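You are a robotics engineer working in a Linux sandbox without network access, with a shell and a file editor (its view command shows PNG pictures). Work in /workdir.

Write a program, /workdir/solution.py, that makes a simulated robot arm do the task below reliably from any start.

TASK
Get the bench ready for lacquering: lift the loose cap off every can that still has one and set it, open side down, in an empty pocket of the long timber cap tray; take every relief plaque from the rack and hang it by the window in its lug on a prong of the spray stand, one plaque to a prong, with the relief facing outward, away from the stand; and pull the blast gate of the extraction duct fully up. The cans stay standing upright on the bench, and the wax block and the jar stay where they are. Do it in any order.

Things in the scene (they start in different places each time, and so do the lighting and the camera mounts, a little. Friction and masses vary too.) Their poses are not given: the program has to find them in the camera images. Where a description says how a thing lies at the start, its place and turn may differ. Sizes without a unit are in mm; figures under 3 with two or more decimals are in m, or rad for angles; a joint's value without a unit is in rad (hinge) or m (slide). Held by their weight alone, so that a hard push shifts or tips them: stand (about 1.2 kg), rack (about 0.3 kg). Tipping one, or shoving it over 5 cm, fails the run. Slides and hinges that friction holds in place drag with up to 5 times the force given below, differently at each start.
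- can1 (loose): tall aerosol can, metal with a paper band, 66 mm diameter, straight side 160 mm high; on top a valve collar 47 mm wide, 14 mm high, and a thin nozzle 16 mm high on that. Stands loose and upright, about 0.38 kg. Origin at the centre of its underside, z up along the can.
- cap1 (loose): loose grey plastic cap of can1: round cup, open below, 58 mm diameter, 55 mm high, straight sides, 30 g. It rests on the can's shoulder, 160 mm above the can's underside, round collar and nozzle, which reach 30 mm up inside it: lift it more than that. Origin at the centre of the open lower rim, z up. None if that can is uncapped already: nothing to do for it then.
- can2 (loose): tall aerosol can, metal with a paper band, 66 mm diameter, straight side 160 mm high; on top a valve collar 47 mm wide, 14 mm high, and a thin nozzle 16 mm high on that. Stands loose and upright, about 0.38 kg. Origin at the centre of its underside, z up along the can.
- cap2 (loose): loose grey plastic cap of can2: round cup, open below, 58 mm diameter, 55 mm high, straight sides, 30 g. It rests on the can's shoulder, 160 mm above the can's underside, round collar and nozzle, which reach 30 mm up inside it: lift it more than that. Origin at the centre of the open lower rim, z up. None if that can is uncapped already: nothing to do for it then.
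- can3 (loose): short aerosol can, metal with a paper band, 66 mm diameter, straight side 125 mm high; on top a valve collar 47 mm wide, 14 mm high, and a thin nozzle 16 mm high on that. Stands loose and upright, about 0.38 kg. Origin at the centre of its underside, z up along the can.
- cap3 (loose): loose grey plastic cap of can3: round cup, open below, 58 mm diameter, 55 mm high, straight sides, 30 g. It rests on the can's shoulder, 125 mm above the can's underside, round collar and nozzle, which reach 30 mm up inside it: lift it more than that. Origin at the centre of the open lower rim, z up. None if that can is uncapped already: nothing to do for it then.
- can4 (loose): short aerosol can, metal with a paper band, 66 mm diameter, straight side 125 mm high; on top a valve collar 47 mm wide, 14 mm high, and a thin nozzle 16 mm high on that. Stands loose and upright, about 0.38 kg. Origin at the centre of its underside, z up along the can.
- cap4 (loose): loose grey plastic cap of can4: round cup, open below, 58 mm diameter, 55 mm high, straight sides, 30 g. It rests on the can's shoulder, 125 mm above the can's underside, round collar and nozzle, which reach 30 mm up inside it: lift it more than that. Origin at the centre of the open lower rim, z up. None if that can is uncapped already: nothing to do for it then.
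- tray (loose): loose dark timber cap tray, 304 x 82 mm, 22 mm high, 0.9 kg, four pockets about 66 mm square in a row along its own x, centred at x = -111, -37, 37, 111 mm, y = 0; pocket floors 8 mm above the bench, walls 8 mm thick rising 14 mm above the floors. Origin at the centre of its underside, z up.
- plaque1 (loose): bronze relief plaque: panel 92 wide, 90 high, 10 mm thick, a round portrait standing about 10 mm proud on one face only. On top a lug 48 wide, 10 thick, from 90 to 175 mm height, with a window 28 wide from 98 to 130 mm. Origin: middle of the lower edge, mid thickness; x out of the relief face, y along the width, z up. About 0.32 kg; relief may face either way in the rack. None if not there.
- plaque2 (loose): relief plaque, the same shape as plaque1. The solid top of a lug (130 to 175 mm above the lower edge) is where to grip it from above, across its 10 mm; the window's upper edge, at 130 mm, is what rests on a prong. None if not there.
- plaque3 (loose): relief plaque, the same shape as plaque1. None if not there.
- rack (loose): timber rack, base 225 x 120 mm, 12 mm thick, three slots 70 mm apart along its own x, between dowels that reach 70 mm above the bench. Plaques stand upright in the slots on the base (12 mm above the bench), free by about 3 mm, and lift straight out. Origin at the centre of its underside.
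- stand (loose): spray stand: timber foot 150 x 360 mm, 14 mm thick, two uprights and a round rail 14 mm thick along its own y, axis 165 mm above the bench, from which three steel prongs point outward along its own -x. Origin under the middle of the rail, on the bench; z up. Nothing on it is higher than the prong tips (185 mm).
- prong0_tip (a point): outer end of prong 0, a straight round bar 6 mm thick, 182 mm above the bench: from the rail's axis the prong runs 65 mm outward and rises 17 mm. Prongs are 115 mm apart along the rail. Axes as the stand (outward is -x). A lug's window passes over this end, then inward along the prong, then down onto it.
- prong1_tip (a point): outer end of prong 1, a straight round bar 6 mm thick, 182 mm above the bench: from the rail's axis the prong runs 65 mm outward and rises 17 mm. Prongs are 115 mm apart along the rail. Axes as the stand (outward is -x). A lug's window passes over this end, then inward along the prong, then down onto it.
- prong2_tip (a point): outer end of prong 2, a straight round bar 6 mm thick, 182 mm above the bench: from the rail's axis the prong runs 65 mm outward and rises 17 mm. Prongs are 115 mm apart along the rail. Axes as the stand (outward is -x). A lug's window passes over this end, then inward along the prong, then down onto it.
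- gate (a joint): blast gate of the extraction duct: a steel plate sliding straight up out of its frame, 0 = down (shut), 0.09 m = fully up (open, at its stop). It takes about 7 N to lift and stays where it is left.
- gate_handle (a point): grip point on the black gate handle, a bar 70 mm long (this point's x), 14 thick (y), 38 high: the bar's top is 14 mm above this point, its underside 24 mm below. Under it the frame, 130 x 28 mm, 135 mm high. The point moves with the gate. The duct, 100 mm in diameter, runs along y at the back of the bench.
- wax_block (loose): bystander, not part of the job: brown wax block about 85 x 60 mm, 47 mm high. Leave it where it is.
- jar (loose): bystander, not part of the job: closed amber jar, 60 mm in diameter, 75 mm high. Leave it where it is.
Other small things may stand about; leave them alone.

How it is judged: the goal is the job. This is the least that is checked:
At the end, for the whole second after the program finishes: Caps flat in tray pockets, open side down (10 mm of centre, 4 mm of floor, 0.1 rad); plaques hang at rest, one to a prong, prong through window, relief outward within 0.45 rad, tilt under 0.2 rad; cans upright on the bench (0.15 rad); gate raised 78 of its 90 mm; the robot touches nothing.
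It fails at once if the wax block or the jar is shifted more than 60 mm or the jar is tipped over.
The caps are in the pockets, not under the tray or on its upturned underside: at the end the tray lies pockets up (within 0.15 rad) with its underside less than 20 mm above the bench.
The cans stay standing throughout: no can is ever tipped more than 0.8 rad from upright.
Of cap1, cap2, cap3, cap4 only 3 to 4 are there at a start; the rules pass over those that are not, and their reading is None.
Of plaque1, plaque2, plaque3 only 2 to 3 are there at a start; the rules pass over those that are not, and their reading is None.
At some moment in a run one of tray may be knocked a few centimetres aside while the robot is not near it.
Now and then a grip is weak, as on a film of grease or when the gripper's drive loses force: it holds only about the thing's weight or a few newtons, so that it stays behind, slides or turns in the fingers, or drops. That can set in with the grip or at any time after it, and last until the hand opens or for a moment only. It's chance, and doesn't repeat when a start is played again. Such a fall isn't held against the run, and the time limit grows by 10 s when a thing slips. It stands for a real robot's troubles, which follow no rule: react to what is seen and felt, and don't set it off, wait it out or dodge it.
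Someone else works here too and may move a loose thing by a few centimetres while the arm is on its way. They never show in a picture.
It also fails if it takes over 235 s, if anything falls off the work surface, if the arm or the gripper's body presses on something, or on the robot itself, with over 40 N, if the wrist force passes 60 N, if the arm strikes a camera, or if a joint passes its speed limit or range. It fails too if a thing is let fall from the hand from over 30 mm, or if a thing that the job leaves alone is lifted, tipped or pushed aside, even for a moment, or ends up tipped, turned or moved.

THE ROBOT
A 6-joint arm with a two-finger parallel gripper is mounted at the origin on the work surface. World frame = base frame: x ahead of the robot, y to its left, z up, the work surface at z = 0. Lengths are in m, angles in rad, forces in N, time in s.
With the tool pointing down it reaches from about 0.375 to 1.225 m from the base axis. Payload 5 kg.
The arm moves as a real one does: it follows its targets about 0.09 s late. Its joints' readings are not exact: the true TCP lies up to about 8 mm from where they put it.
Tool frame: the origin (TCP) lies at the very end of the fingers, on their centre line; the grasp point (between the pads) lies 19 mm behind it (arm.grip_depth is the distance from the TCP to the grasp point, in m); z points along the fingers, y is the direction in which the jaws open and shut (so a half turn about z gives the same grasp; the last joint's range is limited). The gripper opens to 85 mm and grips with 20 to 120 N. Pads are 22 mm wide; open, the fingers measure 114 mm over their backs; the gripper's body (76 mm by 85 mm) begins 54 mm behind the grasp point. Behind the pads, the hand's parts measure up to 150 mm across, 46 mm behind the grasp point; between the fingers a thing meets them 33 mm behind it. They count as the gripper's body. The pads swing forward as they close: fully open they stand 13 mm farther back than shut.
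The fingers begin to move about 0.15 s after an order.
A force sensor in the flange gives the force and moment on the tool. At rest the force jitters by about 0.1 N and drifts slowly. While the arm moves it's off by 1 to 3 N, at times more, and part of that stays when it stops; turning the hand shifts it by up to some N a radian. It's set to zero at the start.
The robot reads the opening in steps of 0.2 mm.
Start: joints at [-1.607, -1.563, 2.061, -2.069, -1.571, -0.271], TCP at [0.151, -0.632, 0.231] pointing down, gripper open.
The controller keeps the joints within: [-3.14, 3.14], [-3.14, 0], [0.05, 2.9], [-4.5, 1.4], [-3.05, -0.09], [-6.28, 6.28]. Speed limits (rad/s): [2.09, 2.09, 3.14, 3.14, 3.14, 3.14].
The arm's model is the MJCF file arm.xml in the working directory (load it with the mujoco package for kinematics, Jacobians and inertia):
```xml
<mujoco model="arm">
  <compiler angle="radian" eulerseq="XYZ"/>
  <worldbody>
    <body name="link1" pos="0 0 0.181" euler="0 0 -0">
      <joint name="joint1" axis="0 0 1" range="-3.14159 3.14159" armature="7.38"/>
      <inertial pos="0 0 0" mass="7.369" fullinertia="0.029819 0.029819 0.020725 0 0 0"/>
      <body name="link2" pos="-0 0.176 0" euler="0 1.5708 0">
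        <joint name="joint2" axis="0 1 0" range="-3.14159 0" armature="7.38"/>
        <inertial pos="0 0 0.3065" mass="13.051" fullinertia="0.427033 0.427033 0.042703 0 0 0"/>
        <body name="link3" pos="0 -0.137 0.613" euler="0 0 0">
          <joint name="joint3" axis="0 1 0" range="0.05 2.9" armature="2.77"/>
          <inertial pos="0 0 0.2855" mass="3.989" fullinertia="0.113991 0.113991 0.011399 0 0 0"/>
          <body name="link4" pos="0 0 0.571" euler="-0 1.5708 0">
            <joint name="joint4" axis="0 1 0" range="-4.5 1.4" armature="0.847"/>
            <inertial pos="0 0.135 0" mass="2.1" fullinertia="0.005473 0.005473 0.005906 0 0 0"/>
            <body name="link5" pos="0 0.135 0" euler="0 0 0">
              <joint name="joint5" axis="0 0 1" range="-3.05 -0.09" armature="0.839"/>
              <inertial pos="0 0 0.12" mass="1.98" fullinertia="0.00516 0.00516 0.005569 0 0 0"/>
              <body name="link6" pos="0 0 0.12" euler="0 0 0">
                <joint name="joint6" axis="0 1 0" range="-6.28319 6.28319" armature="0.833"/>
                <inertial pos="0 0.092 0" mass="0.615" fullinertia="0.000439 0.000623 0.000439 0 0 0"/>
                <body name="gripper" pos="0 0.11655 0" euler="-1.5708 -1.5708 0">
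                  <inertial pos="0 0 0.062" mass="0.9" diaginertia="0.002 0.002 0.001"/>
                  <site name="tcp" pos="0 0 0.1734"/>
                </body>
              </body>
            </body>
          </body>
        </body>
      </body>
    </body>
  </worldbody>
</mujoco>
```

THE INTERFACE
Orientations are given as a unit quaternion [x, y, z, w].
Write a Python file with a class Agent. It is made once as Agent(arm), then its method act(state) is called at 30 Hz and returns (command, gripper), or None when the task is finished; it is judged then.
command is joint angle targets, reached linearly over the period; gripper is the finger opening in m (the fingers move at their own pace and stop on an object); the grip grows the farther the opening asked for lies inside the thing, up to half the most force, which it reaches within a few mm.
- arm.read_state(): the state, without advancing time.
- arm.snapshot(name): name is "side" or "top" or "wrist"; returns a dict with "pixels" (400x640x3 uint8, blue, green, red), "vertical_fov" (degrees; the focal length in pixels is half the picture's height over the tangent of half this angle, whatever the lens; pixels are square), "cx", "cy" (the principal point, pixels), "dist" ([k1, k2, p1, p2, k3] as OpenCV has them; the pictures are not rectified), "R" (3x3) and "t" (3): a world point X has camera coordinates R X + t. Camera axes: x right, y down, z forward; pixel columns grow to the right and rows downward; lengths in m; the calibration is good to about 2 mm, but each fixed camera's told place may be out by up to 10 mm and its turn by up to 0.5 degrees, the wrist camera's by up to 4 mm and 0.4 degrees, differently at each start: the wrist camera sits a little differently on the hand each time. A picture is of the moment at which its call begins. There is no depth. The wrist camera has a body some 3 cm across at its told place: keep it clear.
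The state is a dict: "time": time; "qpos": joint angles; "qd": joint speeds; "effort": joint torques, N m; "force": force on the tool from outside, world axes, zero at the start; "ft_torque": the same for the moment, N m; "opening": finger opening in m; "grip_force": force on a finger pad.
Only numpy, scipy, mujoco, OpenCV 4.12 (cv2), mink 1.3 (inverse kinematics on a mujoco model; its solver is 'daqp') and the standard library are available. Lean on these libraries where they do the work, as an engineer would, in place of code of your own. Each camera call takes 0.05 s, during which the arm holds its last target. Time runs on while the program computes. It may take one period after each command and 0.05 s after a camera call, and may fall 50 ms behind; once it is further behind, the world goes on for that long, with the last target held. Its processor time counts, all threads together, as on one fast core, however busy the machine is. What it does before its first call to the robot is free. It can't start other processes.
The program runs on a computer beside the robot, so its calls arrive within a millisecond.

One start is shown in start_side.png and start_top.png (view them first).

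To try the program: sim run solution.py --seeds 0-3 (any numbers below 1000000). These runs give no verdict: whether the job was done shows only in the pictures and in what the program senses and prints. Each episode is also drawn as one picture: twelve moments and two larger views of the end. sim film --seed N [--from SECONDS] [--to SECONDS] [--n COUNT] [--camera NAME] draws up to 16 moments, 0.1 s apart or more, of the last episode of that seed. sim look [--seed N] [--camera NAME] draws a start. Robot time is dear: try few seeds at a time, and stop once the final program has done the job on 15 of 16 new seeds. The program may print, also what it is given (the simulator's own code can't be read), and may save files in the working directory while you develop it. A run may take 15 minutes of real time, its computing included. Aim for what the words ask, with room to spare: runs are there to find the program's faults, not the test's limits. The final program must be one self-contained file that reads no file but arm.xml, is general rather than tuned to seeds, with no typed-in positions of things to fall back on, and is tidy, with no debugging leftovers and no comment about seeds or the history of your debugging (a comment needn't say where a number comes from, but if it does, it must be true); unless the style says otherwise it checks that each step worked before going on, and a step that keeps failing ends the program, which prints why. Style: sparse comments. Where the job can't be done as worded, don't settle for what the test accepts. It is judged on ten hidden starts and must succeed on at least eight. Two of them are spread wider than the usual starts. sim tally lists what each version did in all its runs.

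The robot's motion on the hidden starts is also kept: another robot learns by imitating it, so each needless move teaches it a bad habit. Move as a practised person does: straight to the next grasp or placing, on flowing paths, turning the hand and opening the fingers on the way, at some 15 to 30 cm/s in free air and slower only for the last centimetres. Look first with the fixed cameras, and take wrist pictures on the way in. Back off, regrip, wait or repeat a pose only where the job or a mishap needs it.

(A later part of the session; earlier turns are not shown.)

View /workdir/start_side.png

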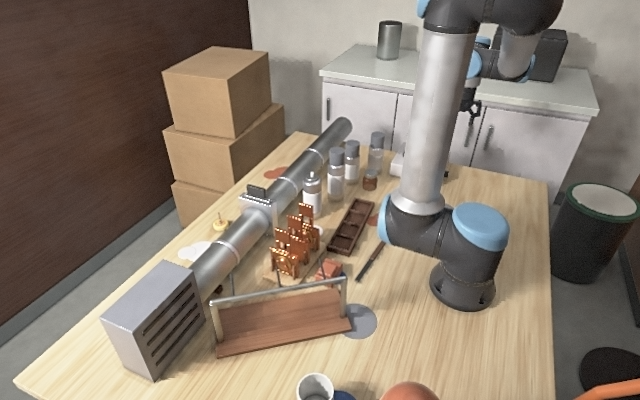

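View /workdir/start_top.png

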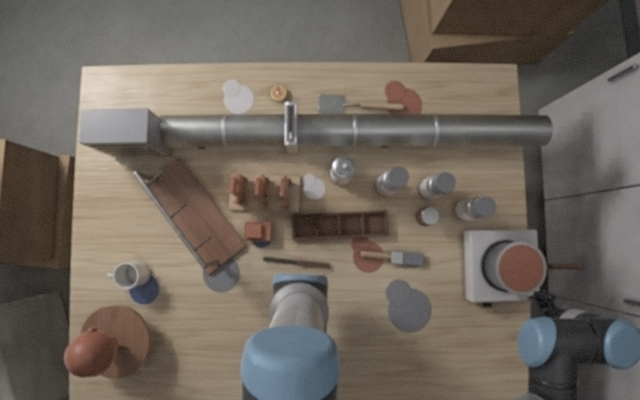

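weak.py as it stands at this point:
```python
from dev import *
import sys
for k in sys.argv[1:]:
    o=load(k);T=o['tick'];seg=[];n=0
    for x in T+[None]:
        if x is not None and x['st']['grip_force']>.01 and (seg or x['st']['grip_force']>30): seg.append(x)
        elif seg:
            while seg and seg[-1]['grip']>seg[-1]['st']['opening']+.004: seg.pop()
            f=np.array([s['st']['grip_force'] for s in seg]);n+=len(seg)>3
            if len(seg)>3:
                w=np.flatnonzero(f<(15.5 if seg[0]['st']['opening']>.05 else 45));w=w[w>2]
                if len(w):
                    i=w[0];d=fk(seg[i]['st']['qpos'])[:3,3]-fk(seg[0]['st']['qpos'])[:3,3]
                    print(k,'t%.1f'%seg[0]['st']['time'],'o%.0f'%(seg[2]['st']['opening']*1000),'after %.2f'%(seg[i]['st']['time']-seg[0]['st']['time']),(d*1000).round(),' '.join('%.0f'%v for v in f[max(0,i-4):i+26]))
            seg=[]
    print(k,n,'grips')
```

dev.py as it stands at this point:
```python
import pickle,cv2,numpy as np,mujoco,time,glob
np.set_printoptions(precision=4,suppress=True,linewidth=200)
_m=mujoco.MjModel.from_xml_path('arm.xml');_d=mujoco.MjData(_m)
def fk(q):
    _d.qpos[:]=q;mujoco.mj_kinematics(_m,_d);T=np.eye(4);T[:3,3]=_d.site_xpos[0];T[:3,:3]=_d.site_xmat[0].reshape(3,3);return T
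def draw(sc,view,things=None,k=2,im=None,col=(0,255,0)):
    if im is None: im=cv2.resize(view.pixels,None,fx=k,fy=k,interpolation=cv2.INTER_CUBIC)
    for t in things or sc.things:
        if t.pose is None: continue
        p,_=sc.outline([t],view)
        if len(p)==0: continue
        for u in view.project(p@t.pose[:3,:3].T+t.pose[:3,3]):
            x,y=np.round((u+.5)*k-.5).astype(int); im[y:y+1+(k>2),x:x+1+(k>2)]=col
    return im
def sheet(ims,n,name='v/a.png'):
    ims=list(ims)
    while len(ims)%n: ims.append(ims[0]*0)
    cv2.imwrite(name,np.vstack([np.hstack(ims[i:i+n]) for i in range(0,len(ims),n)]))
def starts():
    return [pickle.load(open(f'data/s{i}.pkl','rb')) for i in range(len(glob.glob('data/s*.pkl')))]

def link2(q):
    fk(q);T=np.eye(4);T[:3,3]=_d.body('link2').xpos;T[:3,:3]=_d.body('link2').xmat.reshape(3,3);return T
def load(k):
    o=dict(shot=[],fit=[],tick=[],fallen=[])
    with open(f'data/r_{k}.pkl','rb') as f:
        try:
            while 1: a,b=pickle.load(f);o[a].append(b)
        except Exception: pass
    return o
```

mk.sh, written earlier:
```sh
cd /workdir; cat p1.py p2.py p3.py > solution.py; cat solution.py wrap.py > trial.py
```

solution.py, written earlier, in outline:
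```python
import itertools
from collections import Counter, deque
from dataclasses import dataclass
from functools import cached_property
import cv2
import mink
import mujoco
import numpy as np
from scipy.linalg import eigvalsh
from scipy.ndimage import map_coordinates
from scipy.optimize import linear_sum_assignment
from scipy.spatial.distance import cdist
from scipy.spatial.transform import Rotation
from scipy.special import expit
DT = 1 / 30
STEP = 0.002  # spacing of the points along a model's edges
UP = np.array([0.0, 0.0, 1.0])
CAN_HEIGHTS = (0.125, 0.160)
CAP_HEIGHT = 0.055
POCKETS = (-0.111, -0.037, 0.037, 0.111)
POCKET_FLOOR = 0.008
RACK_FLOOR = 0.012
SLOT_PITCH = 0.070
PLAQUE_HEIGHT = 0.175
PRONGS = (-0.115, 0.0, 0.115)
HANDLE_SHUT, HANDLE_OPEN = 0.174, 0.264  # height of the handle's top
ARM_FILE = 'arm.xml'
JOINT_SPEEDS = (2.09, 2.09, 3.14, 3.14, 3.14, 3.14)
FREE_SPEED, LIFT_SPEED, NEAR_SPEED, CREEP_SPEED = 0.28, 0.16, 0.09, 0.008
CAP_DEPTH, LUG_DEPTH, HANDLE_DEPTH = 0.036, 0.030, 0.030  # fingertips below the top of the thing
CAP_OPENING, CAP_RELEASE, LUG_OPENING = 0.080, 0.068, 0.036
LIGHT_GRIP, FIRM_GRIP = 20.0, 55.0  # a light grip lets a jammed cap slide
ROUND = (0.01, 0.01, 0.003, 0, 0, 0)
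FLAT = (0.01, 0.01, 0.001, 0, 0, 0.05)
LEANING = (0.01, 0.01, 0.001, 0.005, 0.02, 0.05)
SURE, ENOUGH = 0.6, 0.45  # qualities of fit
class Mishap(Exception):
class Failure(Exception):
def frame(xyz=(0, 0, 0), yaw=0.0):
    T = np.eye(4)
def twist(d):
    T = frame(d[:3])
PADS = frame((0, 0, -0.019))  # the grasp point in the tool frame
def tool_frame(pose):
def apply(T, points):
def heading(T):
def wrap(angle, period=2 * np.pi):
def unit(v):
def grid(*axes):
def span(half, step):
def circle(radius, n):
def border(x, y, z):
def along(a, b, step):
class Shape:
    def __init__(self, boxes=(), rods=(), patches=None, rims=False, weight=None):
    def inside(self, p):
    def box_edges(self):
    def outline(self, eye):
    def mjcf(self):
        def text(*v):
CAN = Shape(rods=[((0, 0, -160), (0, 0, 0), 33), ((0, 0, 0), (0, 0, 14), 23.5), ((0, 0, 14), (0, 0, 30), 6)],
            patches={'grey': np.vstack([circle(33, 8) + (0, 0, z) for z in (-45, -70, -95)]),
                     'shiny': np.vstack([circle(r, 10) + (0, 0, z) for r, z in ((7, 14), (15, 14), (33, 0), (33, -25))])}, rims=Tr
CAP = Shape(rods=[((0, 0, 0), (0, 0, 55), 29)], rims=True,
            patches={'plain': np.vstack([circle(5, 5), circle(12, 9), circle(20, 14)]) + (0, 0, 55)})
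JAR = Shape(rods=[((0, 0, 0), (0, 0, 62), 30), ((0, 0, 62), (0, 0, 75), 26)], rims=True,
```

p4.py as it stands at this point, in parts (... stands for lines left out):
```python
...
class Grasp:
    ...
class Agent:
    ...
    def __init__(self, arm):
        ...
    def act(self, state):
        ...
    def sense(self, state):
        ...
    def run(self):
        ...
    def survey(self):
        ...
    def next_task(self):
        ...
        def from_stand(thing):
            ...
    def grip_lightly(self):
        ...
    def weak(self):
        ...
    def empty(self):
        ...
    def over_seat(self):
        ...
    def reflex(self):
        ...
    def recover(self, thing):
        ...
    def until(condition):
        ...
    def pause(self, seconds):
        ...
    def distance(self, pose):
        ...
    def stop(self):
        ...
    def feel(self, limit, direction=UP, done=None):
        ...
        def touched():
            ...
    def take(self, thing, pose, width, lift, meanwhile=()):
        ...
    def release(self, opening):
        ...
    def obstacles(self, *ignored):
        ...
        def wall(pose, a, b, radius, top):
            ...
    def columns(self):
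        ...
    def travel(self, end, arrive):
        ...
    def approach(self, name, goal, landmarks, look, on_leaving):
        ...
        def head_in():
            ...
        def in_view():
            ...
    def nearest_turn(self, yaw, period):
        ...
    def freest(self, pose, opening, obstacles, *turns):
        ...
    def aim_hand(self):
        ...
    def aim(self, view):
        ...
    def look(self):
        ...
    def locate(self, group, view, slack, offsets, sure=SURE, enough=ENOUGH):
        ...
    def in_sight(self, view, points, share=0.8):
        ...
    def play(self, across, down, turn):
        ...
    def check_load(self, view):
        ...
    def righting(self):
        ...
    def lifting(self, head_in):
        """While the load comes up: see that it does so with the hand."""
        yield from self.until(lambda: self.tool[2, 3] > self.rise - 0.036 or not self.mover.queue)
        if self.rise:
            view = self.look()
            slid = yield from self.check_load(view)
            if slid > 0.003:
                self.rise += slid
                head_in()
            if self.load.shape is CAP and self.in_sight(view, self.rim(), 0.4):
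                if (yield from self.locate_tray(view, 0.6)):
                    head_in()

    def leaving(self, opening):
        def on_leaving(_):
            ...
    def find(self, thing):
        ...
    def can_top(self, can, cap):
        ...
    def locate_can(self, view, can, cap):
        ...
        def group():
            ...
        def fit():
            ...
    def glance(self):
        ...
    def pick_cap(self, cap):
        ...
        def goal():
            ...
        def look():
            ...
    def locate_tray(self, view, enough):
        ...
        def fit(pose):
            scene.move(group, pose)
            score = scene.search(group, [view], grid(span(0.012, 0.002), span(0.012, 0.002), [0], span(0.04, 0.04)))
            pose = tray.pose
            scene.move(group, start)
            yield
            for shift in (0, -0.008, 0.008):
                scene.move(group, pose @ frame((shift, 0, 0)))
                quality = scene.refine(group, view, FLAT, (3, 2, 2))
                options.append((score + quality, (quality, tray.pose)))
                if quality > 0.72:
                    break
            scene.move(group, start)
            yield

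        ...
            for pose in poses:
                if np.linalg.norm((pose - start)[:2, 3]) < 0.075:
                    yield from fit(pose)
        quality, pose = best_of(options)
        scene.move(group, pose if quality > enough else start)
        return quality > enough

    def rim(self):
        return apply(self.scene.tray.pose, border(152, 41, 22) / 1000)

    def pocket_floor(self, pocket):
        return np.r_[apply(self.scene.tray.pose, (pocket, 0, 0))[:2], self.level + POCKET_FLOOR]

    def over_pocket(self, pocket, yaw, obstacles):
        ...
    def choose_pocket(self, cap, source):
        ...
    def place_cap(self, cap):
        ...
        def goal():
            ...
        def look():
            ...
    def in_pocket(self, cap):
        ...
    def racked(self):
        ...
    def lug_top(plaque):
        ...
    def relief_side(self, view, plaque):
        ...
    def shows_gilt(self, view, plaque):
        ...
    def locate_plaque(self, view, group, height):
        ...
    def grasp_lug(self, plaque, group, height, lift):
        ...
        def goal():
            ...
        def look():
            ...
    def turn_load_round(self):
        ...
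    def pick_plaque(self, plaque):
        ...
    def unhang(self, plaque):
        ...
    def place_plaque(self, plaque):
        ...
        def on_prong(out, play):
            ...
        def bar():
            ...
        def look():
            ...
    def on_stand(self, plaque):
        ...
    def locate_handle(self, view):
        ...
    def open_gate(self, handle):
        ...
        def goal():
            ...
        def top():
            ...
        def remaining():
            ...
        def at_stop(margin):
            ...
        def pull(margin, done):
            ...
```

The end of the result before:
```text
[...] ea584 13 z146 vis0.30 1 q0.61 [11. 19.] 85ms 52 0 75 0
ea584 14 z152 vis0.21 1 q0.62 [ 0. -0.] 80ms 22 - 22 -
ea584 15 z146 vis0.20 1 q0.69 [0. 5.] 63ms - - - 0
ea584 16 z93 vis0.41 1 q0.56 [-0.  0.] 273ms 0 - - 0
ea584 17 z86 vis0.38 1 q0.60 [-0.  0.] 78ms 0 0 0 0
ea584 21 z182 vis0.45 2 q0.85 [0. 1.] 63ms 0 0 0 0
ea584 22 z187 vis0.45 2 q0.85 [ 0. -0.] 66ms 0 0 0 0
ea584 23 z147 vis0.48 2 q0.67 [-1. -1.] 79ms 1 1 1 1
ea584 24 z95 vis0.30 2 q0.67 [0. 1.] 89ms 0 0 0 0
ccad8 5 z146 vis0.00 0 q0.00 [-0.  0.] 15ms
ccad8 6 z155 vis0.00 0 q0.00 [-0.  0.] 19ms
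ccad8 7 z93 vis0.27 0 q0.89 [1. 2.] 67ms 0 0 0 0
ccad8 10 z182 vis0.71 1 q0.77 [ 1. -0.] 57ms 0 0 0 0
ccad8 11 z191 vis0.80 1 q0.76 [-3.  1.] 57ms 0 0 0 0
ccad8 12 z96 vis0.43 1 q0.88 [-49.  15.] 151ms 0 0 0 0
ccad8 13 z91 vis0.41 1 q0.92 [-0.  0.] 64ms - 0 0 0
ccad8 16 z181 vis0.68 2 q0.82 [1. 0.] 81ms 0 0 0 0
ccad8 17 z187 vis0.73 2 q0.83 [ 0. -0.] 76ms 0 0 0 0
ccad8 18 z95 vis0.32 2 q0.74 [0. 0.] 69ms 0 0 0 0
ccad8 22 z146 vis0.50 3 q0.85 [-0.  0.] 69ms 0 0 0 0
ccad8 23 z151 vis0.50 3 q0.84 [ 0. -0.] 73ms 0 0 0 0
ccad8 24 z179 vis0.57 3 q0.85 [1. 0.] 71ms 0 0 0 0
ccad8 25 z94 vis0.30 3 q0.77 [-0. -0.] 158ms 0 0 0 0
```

```bash
cd /workdir && python - <<'E'
def rep(a,b):
    global s
    assert s.count(a)==1,(s.count(a),a)
    s=s.replace(a,b)
s=open('p4.py').read()
rep("""                options.append((score + quality, (quality, tray.pose)))
""","""                quality *= self.pockets_agree(view)
                options.append((score + quality, (quality, tray.pose)))
""")
rep("""    def rim(self):""","""    def pockets_agree(self, view):
        \"\"\"Whether the picture shows grey in the filled pockets and only there.\"\"\"
        for pocket in POCKETS:
            filled = pocket in self.pockets.values()
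            spot = np.vstack([circle(0.008, 5), circle(0.018, 9)]) + self.pocket_floor(pocket) + filled * CAP_HEIGHT * UP
            spot = spot[self.scene.visible(view, spot)]
            if len(spot) > 7 and abs(view.sample(view.colour('grey'), view.project(spot)[None]).mean() - filled) > 0.7:
                return False
        return True

    def rim(self):""")
rep("self.rim(), 0.4)","self.rim(), 0.3)")
open('p4.py','w').write(s)
E
sh mk.sh; python t24.py | awk '{print $1,$2,$6,$(NF-3),$(NF-2),$(NF-1),$NF}' | grep -E " [1-9][0-9]( |$).* [0-9-]+$|q0\.[0-5]" | grep -vE "( [0-2-]){4}$" | head -30; sim run trial.py --seeds 8-12,14,16,17
```

```text
ec85d 5 q0.00 q0.00 [0. 0.] 33ms
ec85d 6 q0.00 q0.00 [-0. 0.] 27ms
ec85d 33 q0.72 - - 2 74
e2480 5 q0.00 q0.00 [0. 0.] 40ms
e2480 6 q0.00 q0.00 [0. 0.] 37ms
e2480 7 q0.54 q0.54 [0. 0.] 207ms
eb11b 6 q0.00 q0.00 [0. 0.] 25ms
eb11b 7 q0.00 q0.00 [0. 0.] 27ms
ea584 6 q0.00 q0.00 [0. 0.] 33ms
ea584 7 q0.00 q0.00 [0. 0.] 31ms
ea584 13 q0.61 52 0 75 0
ea584 14 q0.62 22 - 22 -
ccad8 5 q0.00 q0.00 [-0. 0.] 18ms
ccad8 6 q0.00 q0.00 [-0. 0.] 27ms
ccad8 10 q0.00 q0.00 [-0. 0.] 392ms
ccad8 11 q0.00 [ 0. -0.] 370ms
ccad8 22 q0.85 0 0 4 0
seed 8: ran (54.58 s, 2.6 s of it while the program computed)
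  peaks (forces smoothed over 0.04 s; joint_speed as a share of its limit): {'wrist_N': 23.8, 'joint_speed': 0.62}; upsets: ['tray was moved 16 mm at 7.1 s', 'tray knocked at 24.5 s']
  printed:
    log 4edd
     53.28 gate True -0.0034648139635762853 -0.002071621788963085 14.228023337655694
     53.28 Done
seed 9: ran (47.97 s, 2.37 s of it while the program computed)
  peaks (forces smoothed over 0.04 s; joint_speed as a share of its limit): {'wrist_N': 16.06, 'joint_speed': 0.7}; upsets: ['tray was moved 22 mm at 7.5 s', 'tray knocked at 38.5 s']
  printed:
    log 6b27
     46.67 gate True -0.0013968466286697345 -0.0034706105641312823 9.149505549554366
     46.67 Done
seed 10: ran (59.49 s, 3.64 s of it while the program computed)
  peaks (forces smoothed over 0.04 s; joint_speed as a share of its limit): {'wrist_N': 21.4, 'joint_speed': 0.56}; upsets: ['tray knocked at 46.2 s']
  printed:
    log 1659
     58.19 gate True -0.0020151268732765404 -0.0006403623851885532 14.596543409201258
     58.19 Done
seed 11: ran (64.73 s, 2.58 s of it while the program computed)
  peaks (forces smoothed over 0.04 s; joint_speed as a share of its limit): {'wrist_N': 24.24, 'joint_speed': 0.57}; upsets: ['tray knocked at 25.3 s']
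  printed:
    log c85d
     41.48 Trying to hang a plaque: the grip went weak
     49.62 Trying to hang a plaque: the grip went weak
     63.36 gate True -0.0018475226968363012 -0.0009553952717751835 14.57602649005359
     63.36 Done
seed 12: ran (67.17 s, 1.75 s of it while the program computed)
  peaks (forces smoothed over 0.04 s; joint_speed as a share of its limit): {'wrist_N': 10.69, 'joint_speed': 0.59}; upsets: ['tray knocked at 10.9 s']
  printed:
    log a584
     32.37 Trying to take a cap: the can is not where it was seen
     39.07 Trying to take a cap: the can is not where it was seen
     45.77 Trying to take a cap: the can is not where it was seen
     52.47 Trying to take a cap: the can is not where it was seen
     59.17 Trying to take a cap: the can is not where it was seen
     65.87 Trying to take a cap: the can is not where it was seen
     65.87 Stopped: could not take a cap: the can is not where it was seen
seed 14: ran (59.82 s, 1.38 s of it while the program computed)
  peaks (forces smoothed over 0.04 s; joint_speed as a share of its limit): {'wrist_N': 20.73, 'joint_speed': 0.57}; upsets: ['tray knocked at 18.0 s']
  printed:
    log 2480
     58.52 gate True -0.0056113718993197614 -0.0021313121458094164 14.41558109400353
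     58.52 Done
seed 16: ran (61.28 s, 1.62 s of it while the program computed)
  peaks (forces smoothed over 0.04 s; joint_speed as a share of its limit): {'wrist_N': 23.88, 'joint_speed': 0.65}; upsets: ['tray was moved 20 mm at 4.5 s']
  printed:
    log 7c3f
     59.98 gate True -0.0006993481897150655 -0.00020495805423320634 14.013821298740805
     59.98 Done
seed 17: ran (54.55 s, 1.67 s of it while the program computed)
  peaks (forces smoothed over 0.04 s; joint_speed as a share of its limit): {'wrist_N': 21.25, 'joint_speed': 0.59}; upsets: ['tray knocked at 18.0 s']
  printed:
    log d8fc
     53.25 gate True -0.003473486916152402 -0.0019850516661474304 14.961064518167358
     53.25 Done
seed 8 drawn, picture: /workdir/pics/film_46_8.png
seed 9 drawn, picture: /workdir/pics/film_46_9.png
seed 10 drawn, picture: /workdir/pics/film_46_10.png
seed 11 drawn, picture: /workdir/pics/film_46_11.png
seed 12 drawn, picture: /workdir/pics/film_46_12.png
seed 14 drawn, picture: /workdir/pics/film_46_14.png
seed 16 drawn, picture: /workdir/pics/film_46_16.png
seed 17 drawn, picture: /workdir/pics/film_46_17.png
8 run
```

```bash
cd /workdir && for k in 4edd 6b27 1659 c85d a584 2480 7c3f d8fc; do cp data/r_$k.pkl data/r_f$k.pkl; done; python weak.py f4edd f6b27 f1659 fc85d fa584 f2480 f7c3f fd8fc | grep after; python show.py a584 f 25 28.5 | cut -c1-100; cat > t25.py <<'E'
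from dev import *
from solution import *
sc=Scene();o=load('fa584');ims=[]
F={f['shot']:f for f in o['fit'] if f['nm']=='CAN' and o['shot'][f['shot']]['st']['time']>25}
for j,f in list(F.items())[:4]:
    v=View(o['shot'][j]['shot'],f['bench']);v.extrinsic=f['ext']
    for th,p in zip(sc.things,f['poses']): th.pose=p
    can=sc.cans[2];sc.caps[2].pose=None;can.pose=frame((.49,-.47,.162))
    s=sc.search([can],[v],grid(span(.03,.002),span(.03,.002),[0],[0]));q=sc.refine([can],v,ROUND);print(j,can.position,s,q,[c.position for c in sc.cans])
    ims.append(draw(sc,v,[can],k=2)[100:700,340:940])
o=load('ccad8');f=[f for f in o['fit'] if f['shot']==10][0];v=View(o['shot'][10]['shot'],f['bench']);ims.append(cv2.resize(v.pixels,(600,600)));ims.append(cv2.resize(cv2.cvtColor(np.uint8(v.colour('grey')*255),8),(600,600)))
sheet(ims,3)
E
python t25.py
```

View /workdir/v/a.png

```text
fc85d t41.3 o9 after 0.22 [-0.  0.  0.] 61 61 61 60 18
fc85d t49.4 o9 after 0.22 [-0.  0.  0.] 61 61 61 60 26 11
f7c3f t19.1 o56 after 0.57 [-2. -1. 34.] 64 63 63 35 11 5 4 4 24 38 38 63 63 63 63 63 63 57 53 49 49 46 43 40 37 35 33 31 30 28
25 t=25.67 [ 500. -426.  250.] -1.75
     CAN 2 [ 513.2 -518.4  125.4] 0.000 q0.22 d [-1.8  1.6  0.4] 
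     CAN 2 [ 540.5 -480.1  126.9] 0.000 q0.14 d [ 1.5 -0.1 -0.1] 
     CAN 2 [ 542.7 -475.4  127. ] 0.000 q0.15 d [-0.3  0.6 -0. ] 
     CAN 2 [ 538.7 -480.2  161.8] 0.000 q0.15 d [-0.3 -0.2 -0.2] 
     CAN 2 [ 552.1 -468.   162.2] 0.000 q0.15 d [1.1 0.  0.2] 
26 t=26.12 [ 514. -511.  259.] -1.73
     CAN 2 [ 515.3 -519.9  125.1] 0.000 q0.19 d [0.3 0.1 0.1] 
     CAN 2 [ 516.9 -552.8  127.7] 0.000 q0.26 d [-2.1 -0.8  0.7] 
     CAN 2 [ 529.7 -554.1  126.9] 0.000 q0.16 d [-1.3 -2.1 -0.1] 
     CAN 2 [ 519.4 -553.   162.4] 0.000 q0.26 d [ 0.4 -1.   0.4] 
     CAN 2 [ 526.3 -551.3  161.9] 0.000 q0.17 d [-0.7  0.7 -0.1] 
27 t=26.80 [ 515. -520.  256.] -1.73
     CAN 2 [ 512.9 -520.   125.1] 0.000 q0.21 d [-2.1  0.   0.1] 
     CAN 2 [ 511.2 -559.   126.7] 0.000 q0.23 d [ 0.2  1.  -0.3] 
     CAN 2 [ 538.6 -524.   127. ] 0.000 q0.19 d [-0.4  0.   0. ] 
     CAN 2 [ 526.8 -553.5  162.3] 0.000 q0.19 d [-0.2 -1.5  0.3] 
     CAN 2 [ 526.3 -552.2  162. ] 0.000 q0.18 d [-0.7 -0.2 -0. ] 
28 t=27.65 [ 515. -520.  303.] -1.73
     CAN 2 [ 515.3 -519.6  125.1] 0.000 q0.19 d [0.3 0.4 0.1] 
     CAN 2 [ 510.1 -559.5  127. ] 0.000 q0.25 d [-0.9  0.5  0. ] 
     CAN 2 [ 530.4 -553.1  126.9] 0.000 q0.14 d [-0.6 -1.1 -0.1] 
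     CAN 2 [ 527.7 -552.7  162. ] 0.000 q0.18 d [ 0.7 -0.7  0. ] 
     CAN 2 [ 530.3 -551.5  162.1] 0.000 q0.19 d [-0.7  0.5  0.1] 
29 t=28.33 [ 515. -520.  259.] -1.73
     CAN 2 [ 513.5 -521.6  125. ] 0.000 q0.18 d [-1.5 -1.6 -0. ] 
     CAN 2 [ 510.9 -559.1  126.8] 0.000 q0.25 d [-0.1  0.9 -0.2] 
     CAN 2 [ 530.3 -553.2  126.8] 0.000 q0.15 d [-0.7 -1.2 -0.2] 
     CAN 2 [ 527.1 -552.6  162.4] 0.000 q0.17 d [ 0.1 -0.6  0.4] 
     CAN 2 [ 527.  -552.6  161.7] 0.000 q0.20 d [-0.  -0.6 -0.3] 
25 [ 0.4879 -0.4546  0.1603] 0.696436581779482 0.5945886739196287 [array([ 0.4868, -0.454 ,  0.1624]), array([ 0.5256, -0.322 ,  0.1627]), array([ 0.4879, -0.4546,  0.1603]), array([ 0.3851, -0.3647,  0.1266])]
26 [ 0.4881 -0.4532  0.1611] 0.70509749424983 0.5896672715963819 [array([ 0.4868, -0.454 ,  0.1624]), array([ 0.5256, -0.322 ,  0.1627]), array([ 0.4881, -0.4532,  0.1611]), array([ 0.3851, -0.3647,  0.1266])]
27 [ 0.4879 -0.4534  0.1621] 0.7057718272608661 0.5429844155944582 [array([ 0.4868, -0.454 ,  0.1624]), array([ 0.5256, -0.322 ,  0.1627]), array([ 0.4879, -0.4534,  0.1621]), array([ 0.3851, -0.3647,  0.1266])]
28 [ 0.4882 -0.4536  0.162 ] 0.7204863729769659 0.5995367519930936 [array([ 0.4868, -0.454 ,  0.1624]), array([ 0.5256, -0.322 ,  0.1627]), array([ 0.4882, -0.4536,  0.162 ]), array([ 0.3851, -0.3647,  0.1266])]
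```

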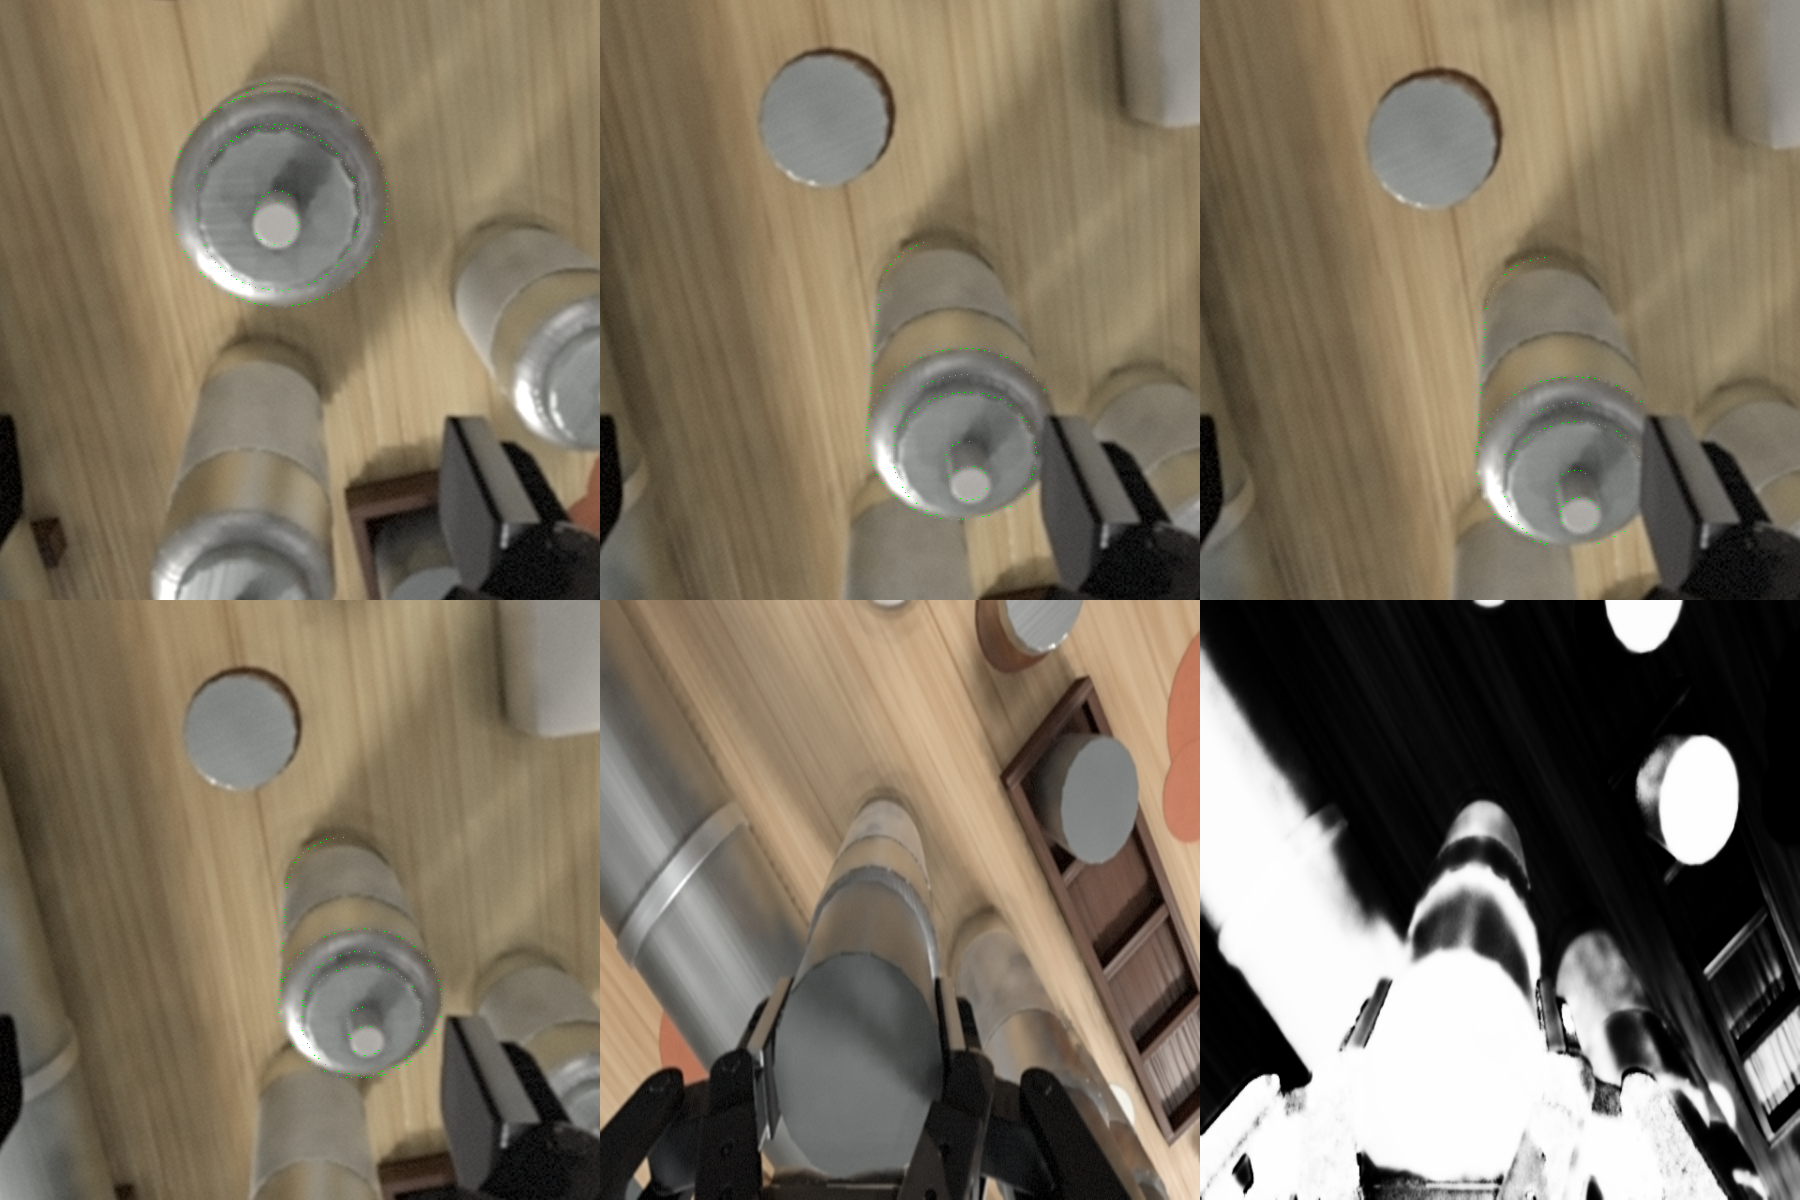

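```bash
cd /workdir && cat > t26.py <<'E'
from dev import *
from solution import *
import sys
ims=[]
for k in sys.argv[1:]:
    o=load(k);sc=Scene();sc.upper_arm.pose=link2(o['shot'][0]['st']['qpos']);top,side=View(o['shot'][0]['shot']),View(o['shot'][1]['shot'])
    class S(Survey):
        def settle(s,g,rows,name):
            r=super().settle(g,rows,name)
            if 'can' in name: print(k,rows[rows[:,4].argmax()].round(3))
            return r
    S(sc,top,side).everything()
    ims+=[draw(sc,top,k=4)[450:1150,1100:2150],np.pad(draw(sc,side,k=6)[600:1300,1650:2500],((0,0),(0,200),(0,0)))]
sheet(ims,2)
E
python t26.py fa584
```

View /workdir/v/a.png

```text
fa584 [ 0.485 -0.44   0.16   0.     0.734  1.   ]
fa584 [ 0.525 -0.315  0.16   0.     0.709  1.   ]
fa584 [ 0.515 -0.52   0.125  0.     0.655  0.   ]
fa584 [ 0.385 -0.35   0.125  0.     0.617  1.   ]
```

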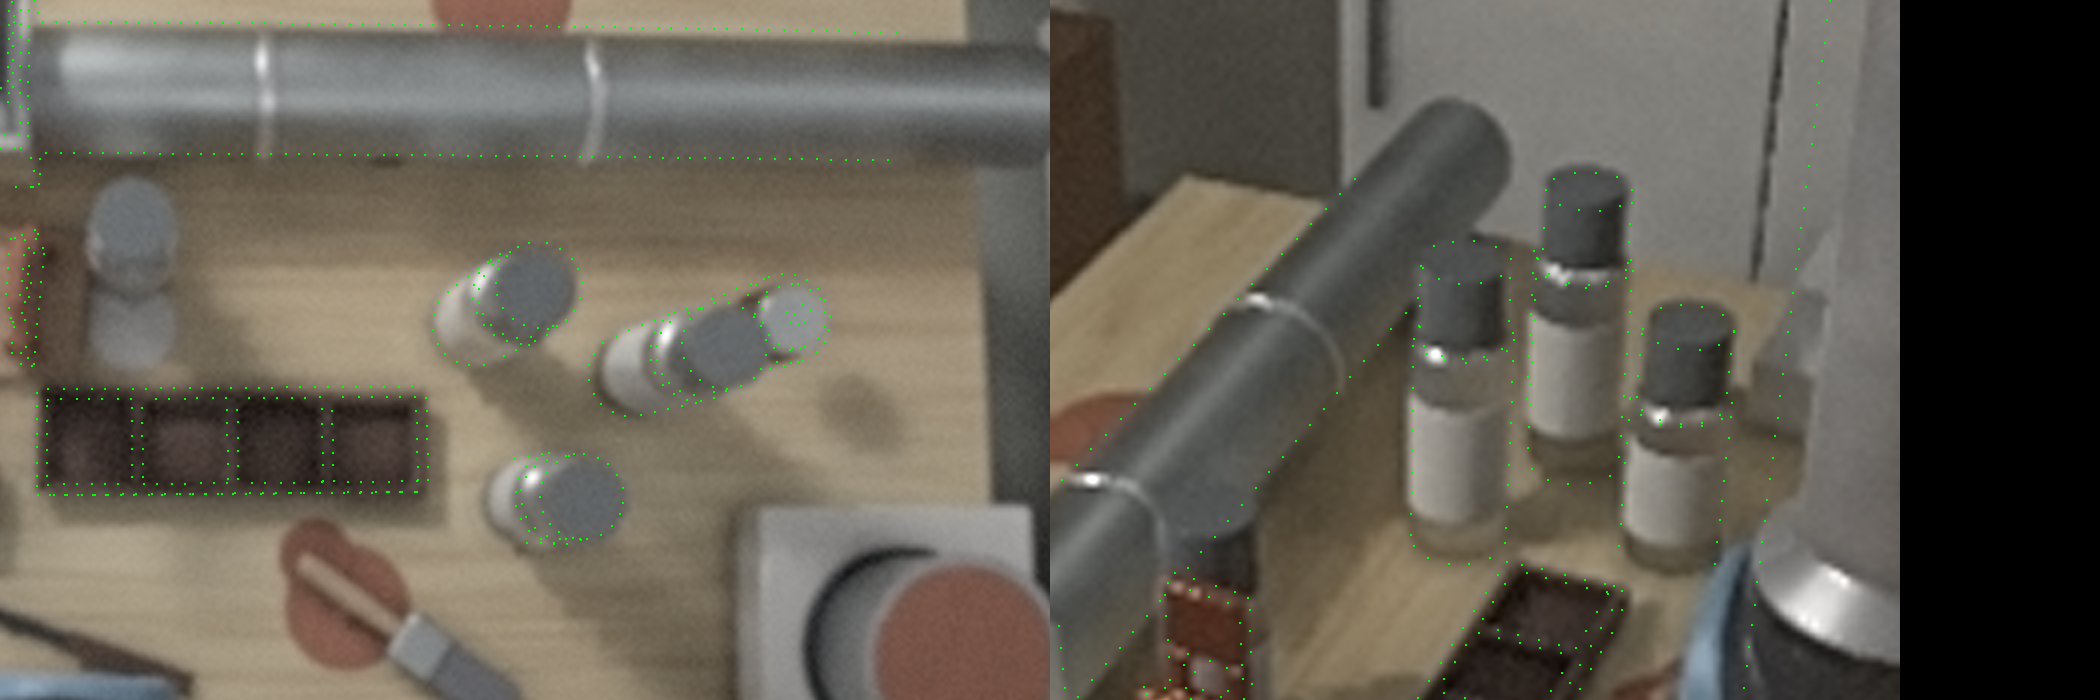

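```bash
cd /workdir && cat grab.py; cat > grab2.py <<'E'
import pickle,hashlib
class Agent:
    def __init__(s,arm): s.arm=arm
    def act(s,st):
        d={n:s.arm.snapshot(n) for n in ('top','side','wrist')};d['st']=st
        k=hashlib.md5(d['top']['R'].tobytes()).hexdigest()[:4];pickle.dump(d,open(f'data/g_{k}.pkl','wb'));print(k)
E
sim run grab2.py --seeds 100-135 | grep -E "^seed.*ran|^    " | paste - - | awk '{print $2,$NF}' | tr '\n' ' '
```

```text
import pickle, os, glob, time
class Agent:
    def __init__(s, arm):
        s.arm=arm
    def act(s, st):
        d={n:s.arm.snapshot(n) for n in ('side','top','wrist')}
        d['top2']=s.arm.snapshot('top');d['side2']=s.arm.snapshot('side')
        d['st']=st
        i=len(glob.glob('data/s*.pkl'))
        pickle.dump(d,open(f'data/s{i}.pkl','wb'))
        return None
100: 73f6 101: c447 102: 2386 103: a50a 104: 7f5a 105: c971 106: 3ae0 107: 8afc 108: d82d 109: 6c53 110: d055 111: da2d 112: 048d 113: 17f9 114: 6911 115: 61e7 116: 842b 117: 5918 118: 10db 119: be5e 120: 2a70 121: 6f1e 122: dc7e 123: 458c 124: faa3 125: d9ad 126: 0583 127: 0a4b 128: dcd0 129: beba 130: 08ba 131: 9a37 132: 877b 133: d77b 134: 2b90 135: 8165
```

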